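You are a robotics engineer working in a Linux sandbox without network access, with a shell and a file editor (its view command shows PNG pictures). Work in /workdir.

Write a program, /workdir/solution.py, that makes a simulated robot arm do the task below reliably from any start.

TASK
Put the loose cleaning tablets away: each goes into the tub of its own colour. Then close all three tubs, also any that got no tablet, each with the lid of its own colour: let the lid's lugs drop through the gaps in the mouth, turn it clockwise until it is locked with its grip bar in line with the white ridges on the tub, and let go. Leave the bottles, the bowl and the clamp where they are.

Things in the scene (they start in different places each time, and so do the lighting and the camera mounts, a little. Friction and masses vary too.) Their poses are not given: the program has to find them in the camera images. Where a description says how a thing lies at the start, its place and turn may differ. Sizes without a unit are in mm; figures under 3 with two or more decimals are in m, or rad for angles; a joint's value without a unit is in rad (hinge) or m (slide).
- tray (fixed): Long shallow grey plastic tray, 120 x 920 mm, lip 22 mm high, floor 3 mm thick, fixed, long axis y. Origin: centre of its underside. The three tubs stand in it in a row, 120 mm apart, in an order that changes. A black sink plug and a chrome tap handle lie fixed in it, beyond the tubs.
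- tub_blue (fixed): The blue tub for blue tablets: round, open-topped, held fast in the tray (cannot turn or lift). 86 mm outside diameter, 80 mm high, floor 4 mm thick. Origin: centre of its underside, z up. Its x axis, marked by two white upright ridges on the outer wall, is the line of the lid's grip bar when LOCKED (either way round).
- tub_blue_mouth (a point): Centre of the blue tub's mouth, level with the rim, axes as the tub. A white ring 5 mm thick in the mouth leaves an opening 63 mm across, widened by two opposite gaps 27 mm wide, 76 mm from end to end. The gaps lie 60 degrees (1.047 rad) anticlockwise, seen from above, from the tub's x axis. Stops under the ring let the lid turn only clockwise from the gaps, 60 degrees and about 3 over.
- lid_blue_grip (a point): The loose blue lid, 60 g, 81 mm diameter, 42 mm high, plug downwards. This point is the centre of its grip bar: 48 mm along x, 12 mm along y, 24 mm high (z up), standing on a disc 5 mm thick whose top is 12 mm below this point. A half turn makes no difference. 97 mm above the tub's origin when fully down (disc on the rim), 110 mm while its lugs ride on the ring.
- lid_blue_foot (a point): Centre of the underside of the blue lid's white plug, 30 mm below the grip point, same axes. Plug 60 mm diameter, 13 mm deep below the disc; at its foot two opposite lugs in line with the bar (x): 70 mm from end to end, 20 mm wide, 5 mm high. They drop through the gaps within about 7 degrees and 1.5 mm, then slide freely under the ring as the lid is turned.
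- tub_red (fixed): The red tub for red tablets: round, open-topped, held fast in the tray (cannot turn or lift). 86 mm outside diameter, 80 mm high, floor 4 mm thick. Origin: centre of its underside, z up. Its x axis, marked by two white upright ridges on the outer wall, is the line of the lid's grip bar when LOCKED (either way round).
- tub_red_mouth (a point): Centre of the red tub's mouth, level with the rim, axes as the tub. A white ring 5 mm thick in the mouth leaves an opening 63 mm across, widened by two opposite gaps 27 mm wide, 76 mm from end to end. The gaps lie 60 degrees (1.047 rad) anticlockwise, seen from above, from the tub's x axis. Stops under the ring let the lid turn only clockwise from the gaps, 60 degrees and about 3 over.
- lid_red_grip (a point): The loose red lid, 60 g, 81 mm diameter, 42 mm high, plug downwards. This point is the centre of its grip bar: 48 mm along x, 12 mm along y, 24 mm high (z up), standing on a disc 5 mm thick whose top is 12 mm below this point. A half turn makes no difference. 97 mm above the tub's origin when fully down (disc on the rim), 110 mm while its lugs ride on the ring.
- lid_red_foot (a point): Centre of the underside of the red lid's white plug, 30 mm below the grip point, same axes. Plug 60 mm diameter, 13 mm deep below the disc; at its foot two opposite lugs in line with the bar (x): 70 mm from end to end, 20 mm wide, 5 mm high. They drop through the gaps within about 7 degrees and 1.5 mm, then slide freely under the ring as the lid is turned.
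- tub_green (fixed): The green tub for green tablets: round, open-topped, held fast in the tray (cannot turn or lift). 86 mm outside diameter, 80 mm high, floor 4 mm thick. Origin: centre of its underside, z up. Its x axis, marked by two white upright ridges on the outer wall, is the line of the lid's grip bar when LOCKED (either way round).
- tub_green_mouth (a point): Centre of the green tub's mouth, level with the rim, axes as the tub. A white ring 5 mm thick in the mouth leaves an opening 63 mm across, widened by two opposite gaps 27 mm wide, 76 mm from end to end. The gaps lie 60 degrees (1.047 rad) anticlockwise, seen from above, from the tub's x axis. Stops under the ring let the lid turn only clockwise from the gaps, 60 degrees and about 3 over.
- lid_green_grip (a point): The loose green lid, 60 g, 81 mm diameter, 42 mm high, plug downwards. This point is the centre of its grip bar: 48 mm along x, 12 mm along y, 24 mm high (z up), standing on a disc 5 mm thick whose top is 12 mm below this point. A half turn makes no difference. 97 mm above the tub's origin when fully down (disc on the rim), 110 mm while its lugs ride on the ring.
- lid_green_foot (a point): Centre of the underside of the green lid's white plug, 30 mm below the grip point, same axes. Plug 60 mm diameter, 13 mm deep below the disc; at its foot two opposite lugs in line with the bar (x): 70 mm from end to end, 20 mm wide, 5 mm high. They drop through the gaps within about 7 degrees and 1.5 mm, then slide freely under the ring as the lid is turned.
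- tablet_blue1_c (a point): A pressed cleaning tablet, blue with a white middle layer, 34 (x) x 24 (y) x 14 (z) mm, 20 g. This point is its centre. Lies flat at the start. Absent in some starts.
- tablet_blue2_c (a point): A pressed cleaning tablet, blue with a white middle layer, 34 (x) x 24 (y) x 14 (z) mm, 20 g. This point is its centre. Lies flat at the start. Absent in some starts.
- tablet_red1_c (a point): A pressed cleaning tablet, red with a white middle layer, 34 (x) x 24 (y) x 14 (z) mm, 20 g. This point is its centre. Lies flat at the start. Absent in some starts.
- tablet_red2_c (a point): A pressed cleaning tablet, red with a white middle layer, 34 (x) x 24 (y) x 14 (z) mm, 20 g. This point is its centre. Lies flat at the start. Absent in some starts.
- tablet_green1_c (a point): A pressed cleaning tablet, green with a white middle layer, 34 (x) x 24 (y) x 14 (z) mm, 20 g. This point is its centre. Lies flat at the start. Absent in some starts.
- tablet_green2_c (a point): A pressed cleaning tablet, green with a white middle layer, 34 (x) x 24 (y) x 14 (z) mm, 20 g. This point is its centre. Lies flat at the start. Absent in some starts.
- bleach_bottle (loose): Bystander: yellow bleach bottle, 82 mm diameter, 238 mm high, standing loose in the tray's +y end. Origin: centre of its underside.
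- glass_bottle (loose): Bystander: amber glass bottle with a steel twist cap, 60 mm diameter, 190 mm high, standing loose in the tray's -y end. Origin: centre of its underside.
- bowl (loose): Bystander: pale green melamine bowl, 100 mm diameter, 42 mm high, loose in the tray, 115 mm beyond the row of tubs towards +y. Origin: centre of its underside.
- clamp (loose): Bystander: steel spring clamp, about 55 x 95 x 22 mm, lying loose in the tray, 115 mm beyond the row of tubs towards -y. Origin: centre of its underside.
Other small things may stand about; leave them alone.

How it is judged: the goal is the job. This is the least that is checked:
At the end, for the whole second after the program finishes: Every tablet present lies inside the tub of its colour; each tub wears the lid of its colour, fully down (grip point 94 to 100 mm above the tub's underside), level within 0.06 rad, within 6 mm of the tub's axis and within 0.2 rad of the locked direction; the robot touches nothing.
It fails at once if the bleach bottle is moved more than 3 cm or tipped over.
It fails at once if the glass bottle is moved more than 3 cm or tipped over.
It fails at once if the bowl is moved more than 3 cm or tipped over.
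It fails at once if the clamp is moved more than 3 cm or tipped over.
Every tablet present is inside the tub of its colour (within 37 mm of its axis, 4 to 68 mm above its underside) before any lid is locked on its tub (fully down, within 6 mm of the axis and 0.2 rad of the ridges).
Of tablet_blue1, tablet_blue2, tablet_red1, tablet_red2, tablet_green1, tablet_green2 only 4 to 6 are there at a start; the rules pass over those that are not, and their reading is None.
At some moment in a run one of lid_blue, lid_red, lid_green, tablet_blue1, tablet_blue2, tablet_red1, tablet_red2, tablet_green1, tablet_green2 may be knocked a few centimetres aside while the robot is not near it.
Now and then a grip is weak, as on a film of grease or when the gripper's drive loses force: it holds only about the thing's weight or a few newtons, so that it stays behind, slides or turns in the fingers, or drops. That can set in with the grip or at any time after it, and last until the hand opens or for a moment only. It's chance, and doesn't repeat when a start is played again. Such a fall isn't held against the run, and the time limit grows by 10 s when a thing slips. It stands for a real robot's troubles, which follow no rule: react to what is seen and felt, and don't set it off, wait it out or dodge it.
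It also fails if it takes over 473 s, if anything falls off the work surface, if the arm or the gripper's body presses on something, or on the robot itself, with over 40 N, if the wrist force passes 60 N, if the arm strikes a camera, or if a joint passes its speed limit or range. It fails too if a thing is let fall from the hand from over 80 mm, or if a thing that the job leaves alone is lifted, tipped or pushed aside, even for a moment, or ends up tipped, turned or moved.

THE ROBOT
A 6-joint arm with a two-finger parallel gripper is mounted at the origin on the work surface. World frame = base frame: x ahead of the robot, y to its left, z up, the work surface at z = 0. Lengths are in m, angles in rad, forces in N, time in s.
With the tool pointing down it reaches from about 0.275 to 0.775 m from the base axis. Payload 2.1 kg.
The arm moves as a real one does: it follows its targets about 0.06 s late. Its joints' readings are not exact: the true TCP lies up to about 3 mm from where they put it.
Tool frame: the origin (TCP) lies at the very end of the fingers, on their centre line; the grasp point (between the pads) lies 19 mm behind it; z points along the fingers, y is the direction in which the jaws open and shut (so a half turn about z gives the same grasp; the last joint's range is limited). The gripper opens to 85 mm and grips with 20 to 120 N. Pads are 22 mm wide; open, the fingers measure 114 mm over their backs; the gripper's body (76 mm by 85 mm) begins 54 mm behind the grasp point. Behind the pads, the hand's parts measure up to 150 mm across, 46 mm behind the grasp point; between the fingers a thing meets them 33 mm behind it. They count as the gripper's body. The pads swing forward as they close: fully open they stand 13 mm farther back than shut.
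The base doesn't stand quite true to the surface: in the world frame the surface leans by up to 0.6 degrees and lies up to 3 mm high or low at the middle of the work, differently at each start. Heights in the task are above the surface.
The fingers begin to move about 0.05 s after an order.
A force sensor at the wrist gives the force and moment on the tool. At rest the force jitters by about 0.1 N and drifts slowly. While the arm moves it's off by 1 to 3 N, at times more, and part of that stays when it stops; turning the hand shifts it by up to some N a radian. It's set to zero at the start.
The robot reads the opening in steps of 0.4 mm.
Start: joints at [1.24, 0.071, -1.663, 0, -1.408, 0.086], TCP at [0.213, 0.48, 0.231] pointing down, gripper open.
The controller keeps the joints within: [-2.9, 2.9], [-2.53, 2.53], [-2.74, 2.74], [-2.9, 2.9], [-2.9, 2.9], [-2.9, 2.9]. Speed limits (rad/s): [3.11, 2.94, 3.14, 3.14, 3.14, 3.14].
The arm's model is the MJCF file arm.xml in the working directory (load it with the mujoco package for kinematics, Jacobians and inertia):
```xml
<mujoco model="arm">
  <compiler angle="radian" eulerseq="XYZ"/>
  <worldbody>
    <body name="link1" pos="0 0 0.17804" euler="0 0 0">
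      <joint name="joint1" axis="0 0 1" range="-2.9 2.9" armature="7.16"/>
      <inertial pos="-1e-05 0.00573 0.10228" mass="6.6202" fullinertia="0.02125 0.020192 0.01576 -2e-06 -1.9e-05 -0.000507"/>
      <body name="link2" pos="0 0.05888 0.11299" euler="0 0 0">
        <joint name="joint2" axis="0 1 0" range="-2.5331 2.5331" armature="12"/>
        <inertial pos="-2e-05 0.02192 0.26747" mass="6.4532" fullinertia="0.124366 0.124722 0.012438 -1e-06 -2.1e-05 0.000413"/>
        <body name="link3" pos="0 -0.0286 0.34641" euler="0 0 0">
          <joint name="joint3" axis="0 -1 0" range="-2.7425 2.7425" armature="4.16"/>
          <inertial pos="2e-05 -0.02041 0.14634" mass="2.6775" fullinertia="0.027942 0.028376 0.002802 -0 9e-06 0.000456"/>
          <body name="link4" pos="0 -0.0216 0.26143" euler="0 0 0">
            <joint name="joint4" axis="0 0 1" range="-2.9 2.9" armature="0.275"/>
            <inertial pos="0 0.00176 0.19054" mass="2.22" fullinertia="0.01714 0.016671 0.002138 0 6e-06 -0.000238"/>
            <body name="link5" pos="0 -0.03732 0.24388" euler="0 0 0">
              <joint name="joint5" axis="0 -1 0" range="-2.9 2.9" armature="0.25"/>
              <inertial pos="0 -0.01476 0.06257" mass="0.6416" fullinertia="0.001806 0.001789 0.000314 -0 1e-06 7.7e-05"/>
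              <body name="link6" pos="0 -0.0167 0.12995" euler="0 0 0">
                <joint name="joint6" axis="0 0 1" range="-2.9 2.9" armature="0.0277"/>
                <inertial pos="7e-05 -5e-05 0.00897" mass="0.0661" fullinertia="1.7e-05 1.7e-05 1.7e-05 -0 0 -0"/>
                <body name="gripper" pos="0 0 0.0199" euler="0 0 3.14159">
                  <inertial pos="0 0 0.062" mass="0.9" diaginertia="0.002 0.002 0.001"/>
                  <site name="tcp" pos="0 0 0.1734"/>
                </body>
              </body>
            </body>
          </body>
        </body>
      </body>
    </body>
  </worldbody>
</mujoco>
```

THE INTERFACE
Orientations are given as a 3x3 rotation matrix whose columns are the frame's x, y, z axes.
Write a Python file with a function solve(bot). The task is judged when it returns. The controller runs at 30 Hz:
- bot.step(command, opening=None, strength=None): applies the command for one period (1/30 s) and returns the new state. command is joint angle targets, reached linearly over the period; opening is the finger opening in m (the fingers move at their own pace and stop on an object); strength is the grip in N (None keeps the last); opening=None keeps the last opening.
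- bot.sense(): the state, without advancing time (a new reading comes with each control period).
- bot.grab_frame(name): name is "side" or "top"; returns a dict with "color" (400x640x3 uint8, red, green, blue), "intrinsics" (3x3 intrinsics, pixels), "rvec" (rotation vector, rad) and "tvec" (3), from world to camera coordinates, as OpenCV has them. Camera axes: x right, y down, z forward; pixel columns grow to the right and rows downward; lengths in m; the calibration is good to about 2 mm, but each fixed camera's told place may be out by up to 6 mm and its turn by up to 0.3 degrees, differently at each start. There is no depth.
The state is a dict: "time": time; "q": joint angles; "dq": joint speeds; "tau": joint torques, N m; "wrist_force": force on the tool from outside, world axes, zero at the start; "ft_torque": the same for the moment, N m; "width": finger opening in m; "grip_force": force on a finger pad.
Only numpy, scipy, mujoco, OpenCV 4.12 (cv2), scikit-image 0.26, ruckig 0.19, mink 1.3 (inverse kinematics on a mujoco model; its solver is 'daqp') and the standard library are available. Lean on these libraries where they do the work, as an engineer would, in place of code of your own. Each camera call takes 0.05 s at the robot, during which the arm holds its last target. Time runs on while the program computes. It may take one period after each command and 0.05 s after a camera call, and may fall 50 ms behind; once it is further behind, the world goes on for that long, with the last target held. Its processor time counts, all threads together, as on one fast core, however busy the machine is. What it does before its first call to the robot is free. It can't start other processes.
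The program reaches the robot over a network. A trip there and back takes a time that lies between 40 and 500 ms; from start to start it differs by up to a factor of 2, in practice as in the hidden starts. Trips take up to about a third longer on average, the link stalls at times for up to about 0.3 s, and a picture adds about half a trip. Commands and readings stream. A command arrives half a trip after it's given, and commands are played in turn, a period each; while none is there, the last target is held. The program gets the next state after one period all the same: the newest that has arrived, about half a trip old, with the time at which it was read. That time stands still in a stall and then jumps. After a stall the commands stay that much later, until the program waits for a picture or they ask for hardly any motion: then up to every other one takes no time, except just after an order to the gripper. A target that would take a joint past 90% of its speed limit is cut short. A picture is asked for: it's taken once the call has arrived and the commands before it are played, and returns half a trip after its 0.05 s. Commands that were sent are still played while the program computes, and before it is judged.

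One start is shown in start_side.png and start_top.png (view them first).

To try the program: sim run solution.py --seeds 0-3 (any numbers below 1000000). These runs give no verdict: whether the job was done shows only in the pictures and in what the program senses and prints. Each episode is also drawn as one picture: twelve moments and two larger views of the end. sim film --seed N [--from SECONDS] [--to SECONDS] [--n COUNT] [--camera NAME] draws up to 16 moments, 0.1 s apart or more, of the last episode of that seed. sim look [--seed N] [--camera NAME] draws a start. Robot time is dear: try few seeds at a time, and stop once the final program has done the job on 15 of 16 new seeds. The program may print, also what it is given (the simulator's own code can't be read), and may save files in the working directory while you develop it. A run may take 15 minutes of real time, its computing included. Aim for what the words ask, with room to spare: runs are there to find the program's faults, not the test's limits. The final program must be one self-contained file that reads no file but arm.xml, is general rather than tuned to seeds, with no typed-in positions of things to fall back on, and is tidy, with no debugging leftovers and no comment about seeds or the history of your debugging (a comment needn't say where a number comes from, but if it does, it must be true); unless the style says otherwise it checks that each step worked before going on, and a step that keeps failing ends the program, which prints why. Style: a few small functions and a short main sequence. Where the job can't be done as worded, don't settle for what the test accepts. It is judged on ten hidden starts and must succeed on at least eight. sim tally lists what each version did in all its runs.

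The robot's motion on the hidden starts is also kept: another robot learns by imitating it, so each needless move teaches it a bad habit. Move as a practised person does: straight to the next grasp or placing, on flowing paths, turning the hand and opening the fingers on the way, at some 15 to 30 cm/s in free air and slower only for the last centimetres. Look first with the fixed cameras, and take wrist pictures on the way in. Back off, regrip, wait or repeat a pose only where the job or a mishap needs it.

View /workdir/start_side.png

View /workdir/start_top.png

```bash
cd /workdir; ls -la; sim --help; sim run --help; sim look --help; sim film --help; nproc; python -V
```

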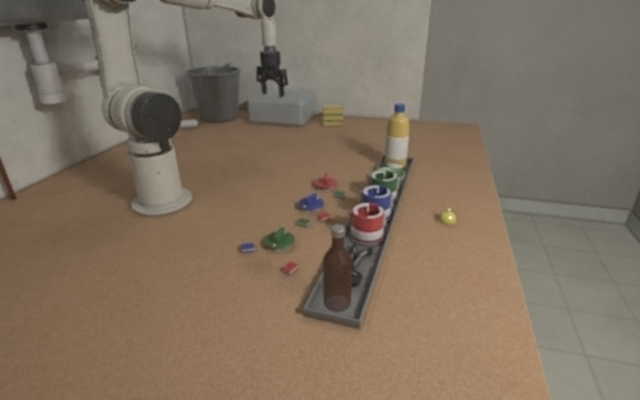

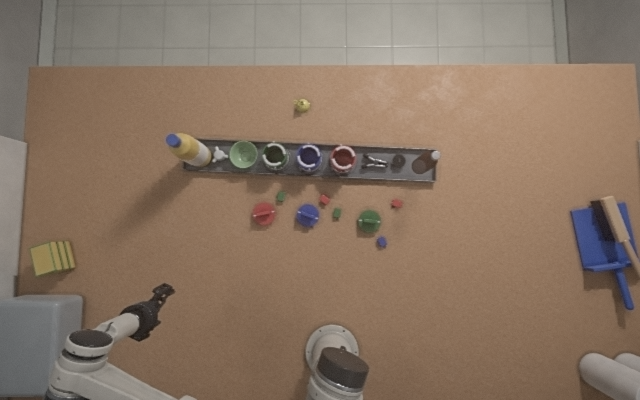

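```text
total 604
drwxr-xr-x  3 agent agent   4096 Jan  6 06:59 .
drwxr-xr-x 23 root  root    4096 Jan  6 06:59 ..
-rw-r--r--  1 agent agent   2074 Jan  1  1970 arm.xml
drwxr-xr-x  2 agent agent   4096 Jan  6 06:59 pics
-rw-r--r--  1 agent agent 293822 Jan  1  1970 start_side.png
-rw-r--r--  1 agent agent 305306 Jan  1  1970 start_top.png
usage: sim [-h] {run,look,film,tally} ...

positional arguments:
  {run,look,film,tally}

options:
  -h, --help            show this help message and exit
usage: sim run [-h] [--seeds SEEDS] [--film] program

positional arguments:
  program

options:
  -h, --help     show this help message and exit
  --seeds SEEDS
  --film
usage: sim look [-h] [--seed SEED] [--camera CAMERA]

options:
  -h, --help       show this help message and exit
  --seed SEED
  --camera CAMERA
usage: sim film [-h] [--seed SEED] [--from START] [--to STOP] [--n N]
                [--camera CAMERA]

options:
  -h, --help       show this help message and exit
  --seed SEED
  --from START
  --to STOP
  --n N
  --camera CAMERA
4
Python 3.13.15
```

```bash
cd /workdir; ls pics; for s in 1 2; do sim look --seed $s; done; sim look --seed 1 --camera top; ls pics; sim tally; python -c "
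import cv2
for n,b in (('top',(230,125,420,260)),('side',(230,150,420,290))):
    im=cv2.imread(f'start_{n}.png'); c=im[b[1]:b[3],b[0]:b[2]]
    cv2.imwrite(f'/tmp/z_{n}.png',cv2.resize(c,None,fx=7,fy=7,interpolation=cv2.INTER_CUBIC))
"
```

View /tmp/z_top.png

View /tmp/z_side.png

```text
picture: /workdir/pics/look_1.png
picture: /workdir/pics/look_2.png
picture: /workdir/pics/look_3.png
look_1.png
look_2.png
look_3.png
no runs yet
```

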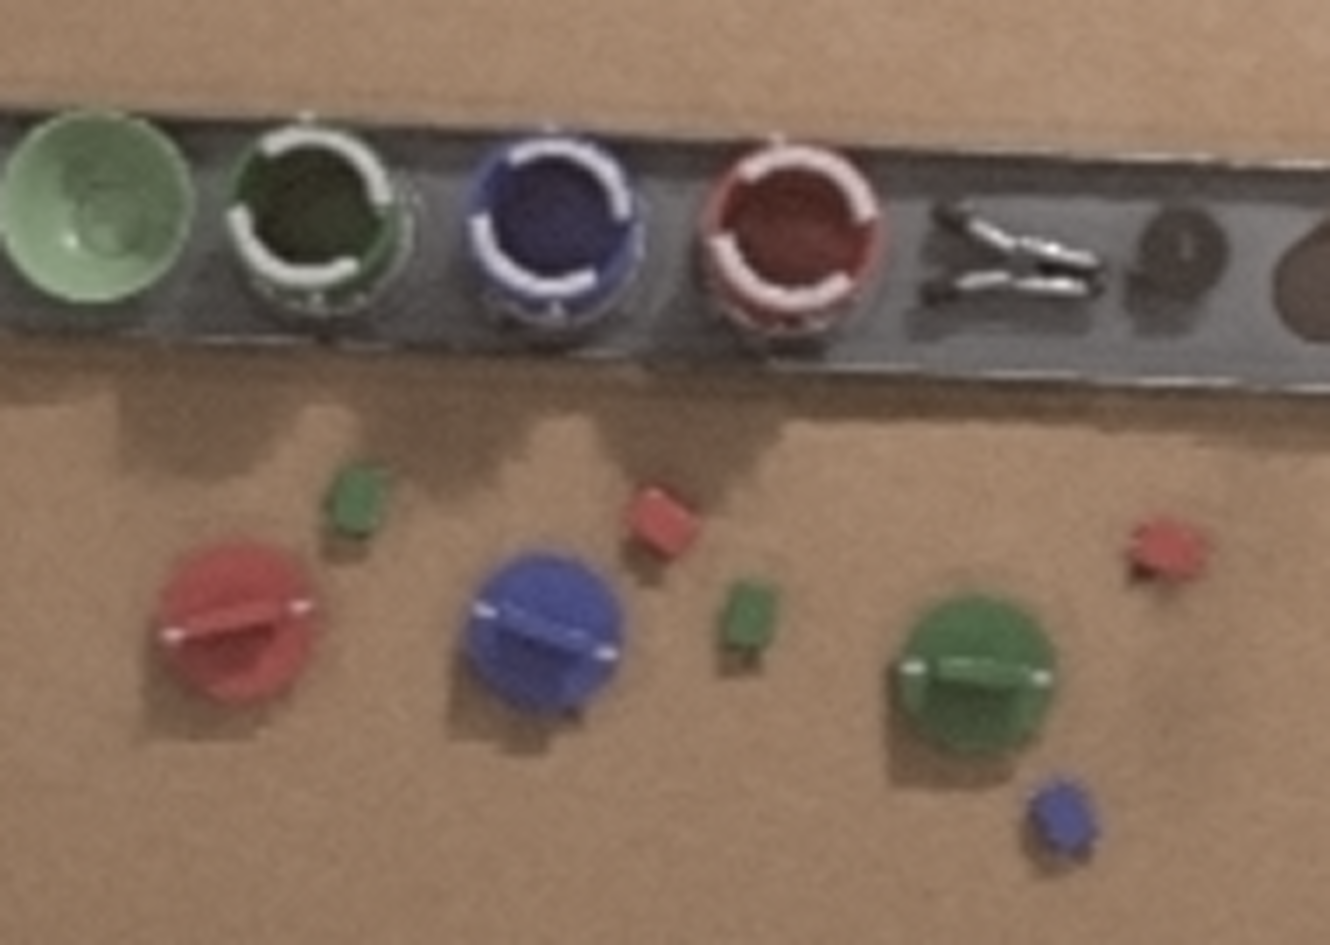

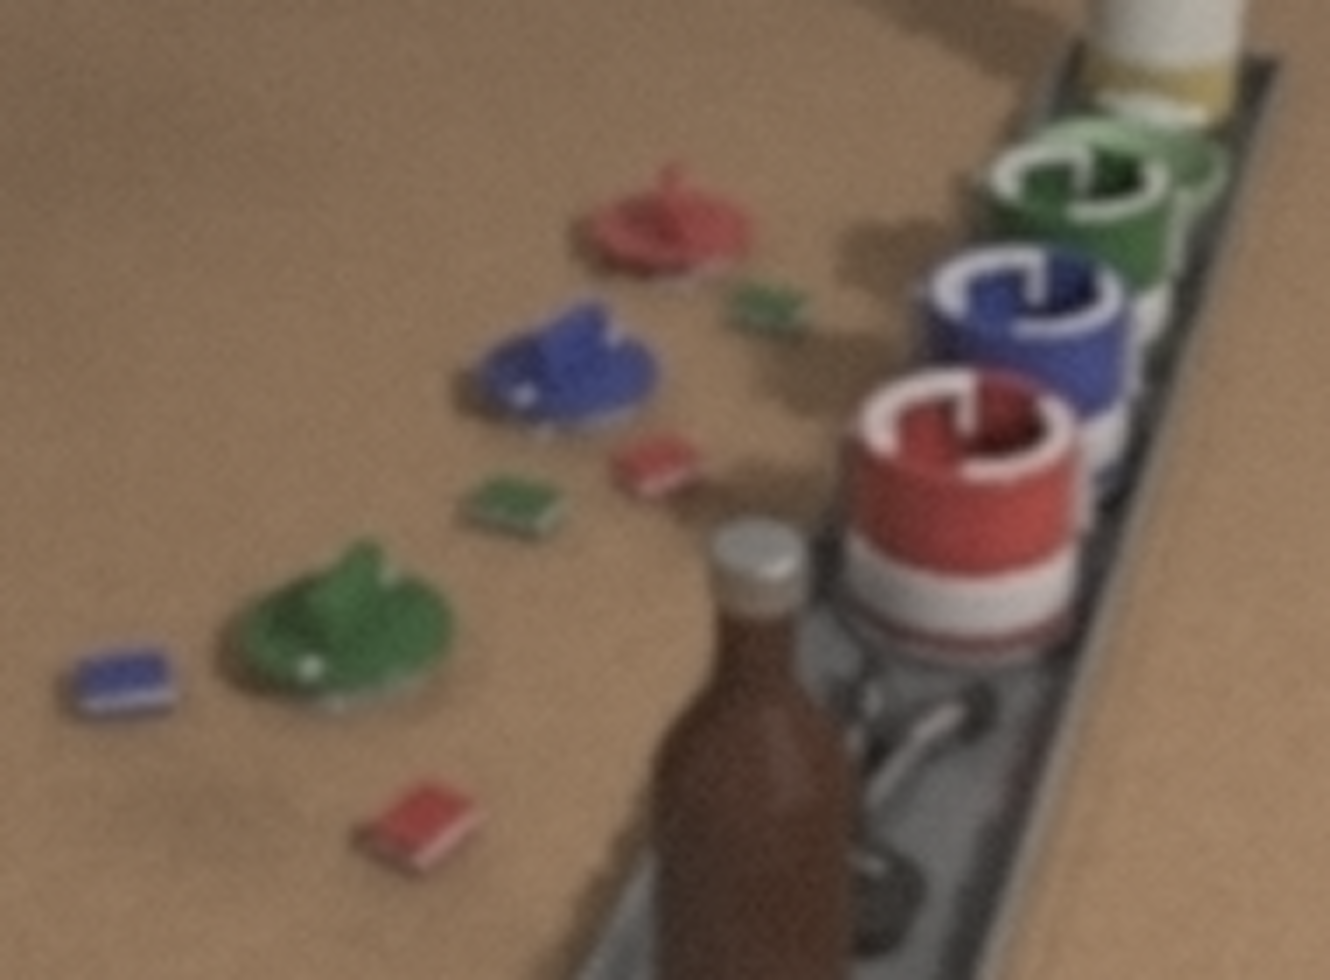

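View /workdir/pics/look_1.png

View /workdir/pics/look_2.png

View /workdir/pics/look_3.png

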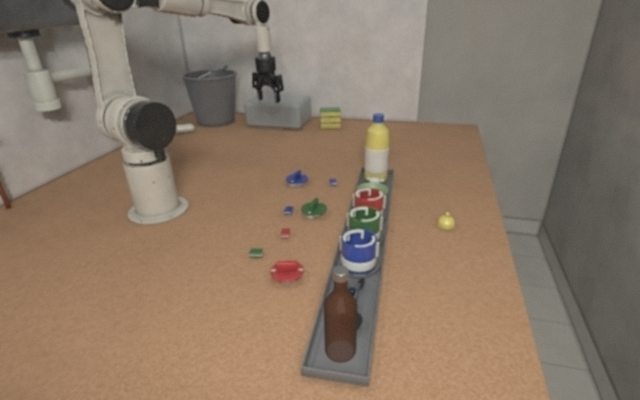

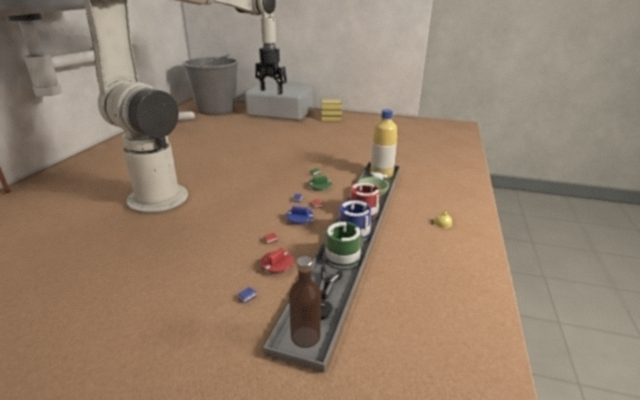

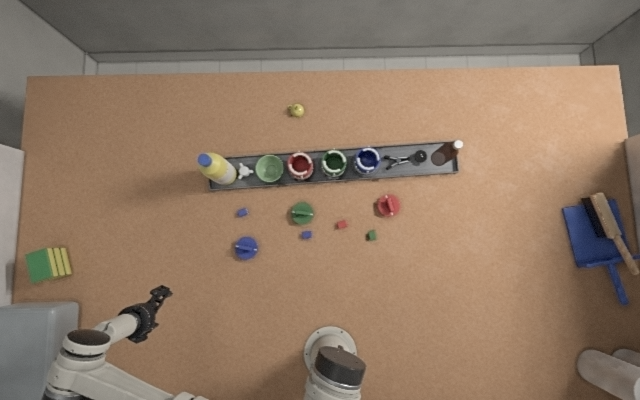

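```bash
cd /workdir; mkdir -p data; cat > grab.py <<'E'
import numpy as np, pickle, time, os
def solve(bot):
    s=bot.sense(); q=s['q']; out={'f':[]}
    ts=[s['time']]
    for n in ('top','side','top','side'):
        out['f'].append((n,bot.grab_frame(n))); ts.append(bot.sense()['time'])
    t2=[]
    for i in range(10):
        s=bot.step(q); t2.append(s['time'])
    print(np.round(ts,3),np.round(t2,3)); print(s)
    k=len([f for f in os.listdir('data') if f.startswith('s_')])
    pickle.dump(out,open('data/s_%d.pkl'%int(abs(out['f'][0][1]['tvec'][0])*1e7),'wb'))
    print(int(abs(out['f'][0][1]['tvec'][0])*1e7))
E
time sim run grab.py --seeds 0-11; ls data; python -c "
import pickle,glob,cv2,numpy as np
np.set_printoptions(precision=4,suppress=True)
for f in sorted(glob.glob('data/s_*'))[:4]:
    d=pickle.load(open(f,'rb'))
    for n,fr in d['f'][:2]:
        R=cv2.Rodrigues(np.array(fr['rvec']))[0]; print(n,list(fr),np.ravel(fr['intrinsics']),-R.T@fr['tvec'],R[2])
"
```

```text
seed 0: ran (5.23 s)
  peaks (forces smoothed over 0.04 s; joint_speed as a share of its limit): {'wrist_N': 0.03, 'joint_speed': 0.0}
  printed:
    [0.    0.542 1.417 2.2   3.058] [3.092 3.108 3.108 3.142 3.175 3.25  3.283 3.308 3.317 3.35 ]
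    {'time': 3.35, 'q': array([ 1.23950108e+00,  7.09560250e-02, -1.66330237e+00,  7.59397916e-05,
           -1.40770522e+00,  8.64984615e-02]), 'dq': array([ 1.67501684e-03,  1.48671430e-04,  4.62297774e-04,  8.71379146e-04,
           -9.61199939e-05,  1.19821985e-03]), 'tau': array([-3.11773651e-02, -2.44110045e+01,  2.39400382e+01, -7.63389494e-01,
           -8.56271514e-03, -1.79413115e-02]), 'wrist_force': array([0.160769  , 0.02960571, 0.25298342]), 'ft_torque': array([-0.00223299, -0.00194466,  0.00034259]), 'grip_force': 0.0, 'width': 0.085536}
    131710
seed 1: ran (4.43 s)
  peaks (forces smoothed over 0.04 s; joint_speed as a share of its limit): {'wrist_N': 0.03, 'joint_speed': 0.0}
  printed:
    [0.    0.417 1.108 1.725 2.392] [2.433 2.467 2.5   2.508 2.525 2.558 2.583 2.6   2.633 2.725]
    {'time': 2.725, 'q': array([ 1.23950781e+00,  7.09464668e-02, -1.66329935e+00,  6.96210761e-05,
           -1.40771239e+00,  8.64984959e-02]), 'dq': array([ 1.01781586e-03, -7.48403084e-04, -1.37009525e-04,  1.31095459e-03,
           -6.45305130e-04, -2.65921017e-05]), 'tau': array([-2.11503452e-01, -2.41365479e+01,  2.39840218e+01, -8.17700654e-01,
            3.04773679e-02,  7.34680748e-03]), 'wrist_force': array([-0.04830422, -0.19898843, -0.23245678]), 'ft_torque': array([ 0.00150494,  0.00324337, -0.00572568]), 'grip_force': 0.0, 'width': 0.085536}
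    348684
seed 2: ran (4.53 s)
  peaks (forces smoothed over 0.04 s; joint_speed as a share of its limit): {'wrist_N': 0.03, 'joint_speed': 0.0}
  printed:
    [0.    0.458 1.083 1.817 2.475] [2.508 2.542 2.575 2.608 2.642 2.675 2.708 2.742 2.75  2.783]
    {'time': 2.7833, 'q': array([ 1.23949776e+00,  7.09507196e-02, -1.66330327e+00,  6.84314574e-05,
           -1.40770547e+00,  8.65015267e-02]), 'dq': array([ 0.00013724, -0.00025621, -0.00067812,  0.00173573, -0.00014856,
           -0.00056771]), 'tau': array([ 1.68371255e-02, -2.44695152e+01,  2.39232525e+01, -7.88940893e-01,
           -8.34276350e-03,  7.16253440e-03]), 'wrist_force': array([-0.01989344, -0.12021648, -0.0611703 ]), 'ft_torque': array([-0.00378059, -0.00187631, -0.00711318]), 'grip_force': 0.0, 'width': 0.085536}
    15761
seed 3: ran (4.73 s)
  peaks (forces smoothed over 0.04 s; joint_speed as a share of its limit): {'wrist_N': 0.03, 'joint_speed': 0.0}
  printed:
    [0.    0.492 1.225 1.917 2.592] [2.625 2.65  2.683 2.717 2.792 2.817 2.842 2.875 2.908 2.95 ]
    {'time': 2.95, 'q': array([ 1.23949436e+00,  7.09538980e-02, -1.66330336e+00,  6.28141289e-05,
           -1.40770364e+00,  8.64975540e-02]), 'dq': array([-0.00133926, -0.00059557, -0.0011188 , -0.00063444,  0.00037554,
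            0.00062497]), 'tau': array([ 2.22880336e-01, -2.44250740e+01,  2.39347601e+01, -7.50124558e-01,
           -1.79111050e-02,  1.36868495e-02]), 'wrist_force': array([-0.12799829,  0.25759158, -0.18254494]), 'ft_torque': array([0.01022093, 0.00264777, 0.00035423]), 'grip_force': 0.0, 'width': 0.085536}
    236612
seed 4: ran (4.76 s)
  peaks (forces smoothed over 0.04 s; joint_speed as a share of its limit): {'wrist_N': 0.02, 'joint_speed': 0.0}
  printed:
    [0.    0.5   1.233 1.933 2.667] [2.7   2.725 2.725 2.742 2.775 2.858 2.892 2.925 2.958 2.992]
    {'time': 2.9917, 'q': array([ 1.23950135e+00,  7.09493916e-02, -1.66330044e+00,  7.09554434e-05,
           -1.40771094e+00,  8.64992295e-02]), 'dq': array([ 1.71290472e-04,  1.19498078e-03, -3.46163772e-05, -6.23066042e-04,
           -9.14599946e-04,  4.28551806e-04]), 'tau': array([-1.01020092e-01, -2.41329270e+01,  2.40008499e+01, -8.24386918e-01,
            2.51351942e-02, -8.50814916e-03]), 'wrist_force': array([ 0.01246721,  0.14156621, -0.11186319]), 'ft_torque': array([ 0.00522666, -0.00206471, -0.0026348 ]), 'grip_force': 0.0, 'width': 0.085536}
    232907
seed 5: ran (5.25 s)
  peaks (forces smoothed over 0.04 s; joint_speed as a share of its limit): {'wrist_N': 0.04, 'joint_speed': 0.0}
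  printed:
    [0.    0.525 1.358 2.225 3.058] [3.092 3.125 3.158 3.192 3.225 3.275 3.308 3.342 3.358 3.367]
    {'time': 3.3667, 'q': array([ 1.23950103e+00,  7.09557379e-02, -1.66375001e+00,  6.80127210e-05,
           -1.40770532e+00,  8.65020364e-02]), 'dq': array([-0.00129828,  0.00057794,  0.00142494, -0.00041879, -0.00141008,
           -0.00098304]), 'tau': array([-4.51661151e-02, -2.44961982e+01,  2.13197592e+01, -7.95024331e-01,
           -1.37360593e-02,  3.67568701e-02]), 'wrist_force': array([-0.07603185,  0.06596927, -0.05920604]), 'ft_torque': array([-0.00537263,  0.00342272, -0.00230357]), 'grip_force': 0.0, 'width': 0.085536}
    204557
seed 6: ran (5.04 s)
  peaks (forces smoothed over 0.04 s; joint_speed as a share of its limit): {'wrist_N': 0.03, 'joint_speed': 0.0}
  printed:
    [0.    0.542 1.392 2.175 2.892] [2.925 2.958 2.992 3.025 3.058 3.108 3.142 3.175 3.208 3.242]
    {'time': 3.2417, 'q': array([ 1.23950409e+00,  7.09455456e-02, -1.66374781e+00,  7.29092213e-05,
           -1.40770876e+00,  8.65005605e-02]), 'dq': array([ 0.00027981,  0.00016101, -0.00019439, -0.00094494,  0.00060439,
            0.00126751]), 'tau': array([-2.10800099e-01, -2.41951996e+01,  2.13796491e+01, -8.16075218e-01,
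            3.44102339e-02, -1.12338656e-02]), 'wrist_force': array([-0.30807138,  0.11558759,  0.0674071 ]), 'ft_torque': array([-0.00703153,  0.00522472, -0.00738486]), 'grip_force': 0.0, 'width': 0.085536}
    1069
seed 7: ran (4.37 s)
  peaks (forces smoothed over 0.04 s; joint_speed as a share of its limit): {'wrist_N': 0.03, 'joint_speed': 0.0}
  printed:
    [0.    0.417 1.05  1.675 2.325] [2.358 2.383 2.417 2.45  2.483 2.525 2.558 2.592 2.617 2.65 ]
    {'time': 2.65, 'q': array([ 1.23950198e+00,  7.09509448e-02, -1.66374804e+00,  7.38133236e-05,
           -1.40770396e+00,  8.65019327e-02]), 'dq': array([-4.38664733e-04,  5.53649284e-04, -4.03271621e-05,  4.04145284e-04,
           -3.69093348e-04, -7.76486263e-04]), 'tau': array([ 8.13305174e-02, -2.45246130e+01,  2.12920665e+01, -8.00356878e-01,
           -7.63400252e-03,  1.02021580e-02]), 'wrist_force': array([-0.09305464,  0.01579348,  0.00551743]), 'ft_torque': array([-0.00404321,  0.00213355, -0.00198688]), 'grip_force': 0.0, 'width': 0.085536}
    182864
seed 8: ran (4.13 s)
  peaks (forces smoothed over 0.04 s; joint_speed as a share of its limit): {'wrist_N': 0.02, 'joint_speed': 0.0}
  printed:
    [0.    0.392 0.983 1.583 2.175] [2.192 2.2   2.2   2.2   2.2   2.2   2.2   2.442 2.467 2.5  ]
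    {'time': 2.5, 'q': array([ 1.23950163e+00,  7.09475104e-02, -1.66374747e+00,  7.17546727e-05,
           -1.40771102e+00,  8.65014104e-02]), 'dq': array([-9.73079603e-05,  6.56621737e-04,  3.64314255e-04, -1.21074760e-03,
            1.45248936e-03, -9.01623707e-04]), 'tau': array([-8.80513161e-02, -2.41821561e+01,  2.14143633e+01, -7.70855246e-01,
            8.14206794e-03, -1.54712412e-03]), 'wrist_force': array([-0.0597458 ,  0.20809214, -0.04466248]), 'ft_torque': array([-0.00080042, -0.00029043,  0.00602962]), 'grip_force': 0.0, 'width': 0.085536}
    113677
seed 9: ran (5.38 s)
  peaks (forces smoothed over 0.04 s; joint_speed as a share of its limit): {'wrist_N': 0.04, 'joint_speed': 0.0}
  printed:
    [0.    0.575 1.417 2.35  3.192] [3.225 3.258 3.292 3.325 3.358 3.392 3.425 3.458 3.467 3.5  ]
    {'time': 3.5, 'q': array([ 1.23950415e+00,  7.09448872e-02, -1.66374497e+00,  7.02861744e-05,
           -1.40771111e+00,  8.65001727e-02]), 'dq': array([ 1.51195775e-03, -1.77480053e-04,  6.71004582e-05, -1.81963162e-04,
            1.30393921e-04,  1.41768350e-03]), 'tau': array([-1.64831823e-01, -2.40405491e+01,  2.14080244e+01, -8.20381211e-01,
            4.94619200e-02, -1.06830519e-02]), 'wrist_force': array([-0.06475563, -0.00369462,  0.11018746]), 'ft_torque': array([ 0.00174398, -0.00138461, -0.00791643]), 'grip_force': 0.0, 'width': 0.085536}
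    312472
seed 10: ran (5.28 s)
  peaks (forces smoothed over 0.04 s; joint_speed as a share of its limit): {'wrist_N': 0.04, 'joint_speed': 0.0}
  printed:
    [0.    0.6   1.425 2.283 3.083] [3.117 3.167 3.2   3.233 3.25  3.25  3.25  3.283 3.317 3.35 ]
    {'time': 3.35, 'q': array([ 1.23950516e+00,  7.09516543e-02, -1.66330337e+00,  7.20983860e-05,
           -1.40770807e+00,  8.64999765e-02]), 'dq': array([-0.00058599, -0.00036912,  0.00086589,  0.00069737, -0.00068803,
            0.00135225]), 'tau': array([-1.83957207e-01, -2.42727678e+01,  2.39527872e+01, -8.09990507e-01,
            9.49372867e-03,  7.06754092e-03]), 'wrist_force': array([ 0.1402147 , -0.06715325,  0.04287227]), 'ft_torque': array([ 0.00128521, -0.00519423, -0.00063354]), 'grip_force': 0.0, 'width': 0.085536}
    68702
seed 11: ran (5.28 s)
  peaks (forces smoothed over 0.04 s; joint_speed as a share of its limit): {'wrist_N': 0.04, 'joint_speed': 0.0}
  printed:
    [0.    0.533 1.392 2.192 3.067] [3.1   3.133 3.217 3.25  3.25  3.258 3.292 3.325 3.358 3.442]
    {'time': 3.4417, 'q': array([ 1.23949895e+00,  7.09464406e-02, -1.66330236e+00,  7.00319463e-05,
           -1.40770681e+00,  8.64978626e-02]), 'dq': array([ 0.00037639, -0.00082042, -0.00143421, -0.00108825, -0.00075988,
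           -0.00013202]), 'tau': array([ 9.06411826e-02, -2.42207747e+01,  2.39945696e+01, -7.91357355e-01,
            2.42351445e-02,  1.12236622e-02]), 'wrist_force': array([ 0.06057447, -0.31444266, -0.22383123]), 'ft_torque': array([-0.0006998 ,  0.00669021, -0.00028829]), 'grip_force': 0.0, 'width': 0.085536}
    349727
seed 0 drawn, picture: /workdir/pics/film_12_0.png
seed 1 drawn, picture: /workdir/pics/film_12_1.png
seed 2 drawn, picture: /workdir/pics/film_12_2.png
seed 3 drawn, picture: /workdir/pics/film_12_3.png
seed 4 drawn, picture: /workdir/pics/film_12_4.png
seed 5 drawn, picture: /workdir/pics/film_12_5.png
seed 6 drawn, picture: /workdir/pics/film_12_6.png
seed 7 drawn, picture: /workdir/pics/film_12_7.png
seed 8 drawn, picture: /workdir/pics/film_12_8.png
seed 9 drawn, picture: /workdir/pics/film_12_9.png
seed 10 drawn, picture: /workdir/pics/film_12_10.png
seed 11 drawn, picture: /workdir/pics/film_12_11.png
12 run
s_1069.pkl
s_113677.pkl
s_131710.pkl
s_15761.pkl
s_182864.pkl
s_204557.pkl
s_232907.pkl
s_236612.pkl
s_312472.pkl
s_348684.pkl
s_349727.pkl
s_68702.pkl
top ['color', 'intrinsics', 'rvec', 'tvec'] [335.9336   0.     322.2647   0.     335.9336 199.5037   0.       0.
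   1.    ] [0.437  0.0069 1.229 ] [ 0.086   0.0001 -0.9963]
side ['color', 'intrinsics', 'rvec', 'tvec'] [400.6861   0.     319.3685   0.     400.6861 200.6612   0.       0.
   1.    ] [ 0.8133 -0.9685  0.6011] [-0.2585  0.86   -0.4401]
top ['color', 'intrinsics', 'rvec', 'tvec'] [335.9336   0.     322.2647   0.     335.9336 199.5037   0.       0.
   1.    ] [0.4274 0.0327 1.2284] [ 0.0889 -0.0257 -0.9957]
side ['color', 'intrinsics', 'rvec', 'tvec'] [400.6861   0.     319.3685   0.     400.6861 200.6612   0.       0.
   1.    ] [ 0.8257 -0.9658  0.6273] [-0.2528  0.8503 -0.4615]
top ['color', 'intrinsics', 'rvec', 'tvec'] [335.9336   0.     322.2647   0.     335.9336 199.5037   0.       0.
   1.    ] [0.4089 0.0059 1.214 ] [ 0.1091  0.0027 -0.994 ]
side ['color', 'intrinsics', 'rvec', 'tvec'] [400.6861   0.     319.3685   0.     400.6861 200.6612   0.       0.
   1.    ] [ 0.809  -0.9712  0.5863] [-0.2409  0.8631 -0.4438]
top ['color', 'intrinsics', 'rvec', 'tvec'] [335.9336   0.     322.2647   0.     335.9336 199.5037   0.       0.
   1.    ] [0.4004 0.0316 1.2371] [ 0.1158 -0.0177 -0.9931]
side ['color', 'intrinsics', 'rvec', 'tvec'] [400.6861   0.     319.3685   0.     400.6861 200.6612   0.       0.
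   1.    ] [ 0.8036 -0.954   0.6185] [-0.2292  0.8462 -0.481 ]

real	0m27.237s
user	0m0.037s
sys	0m0.000s
```

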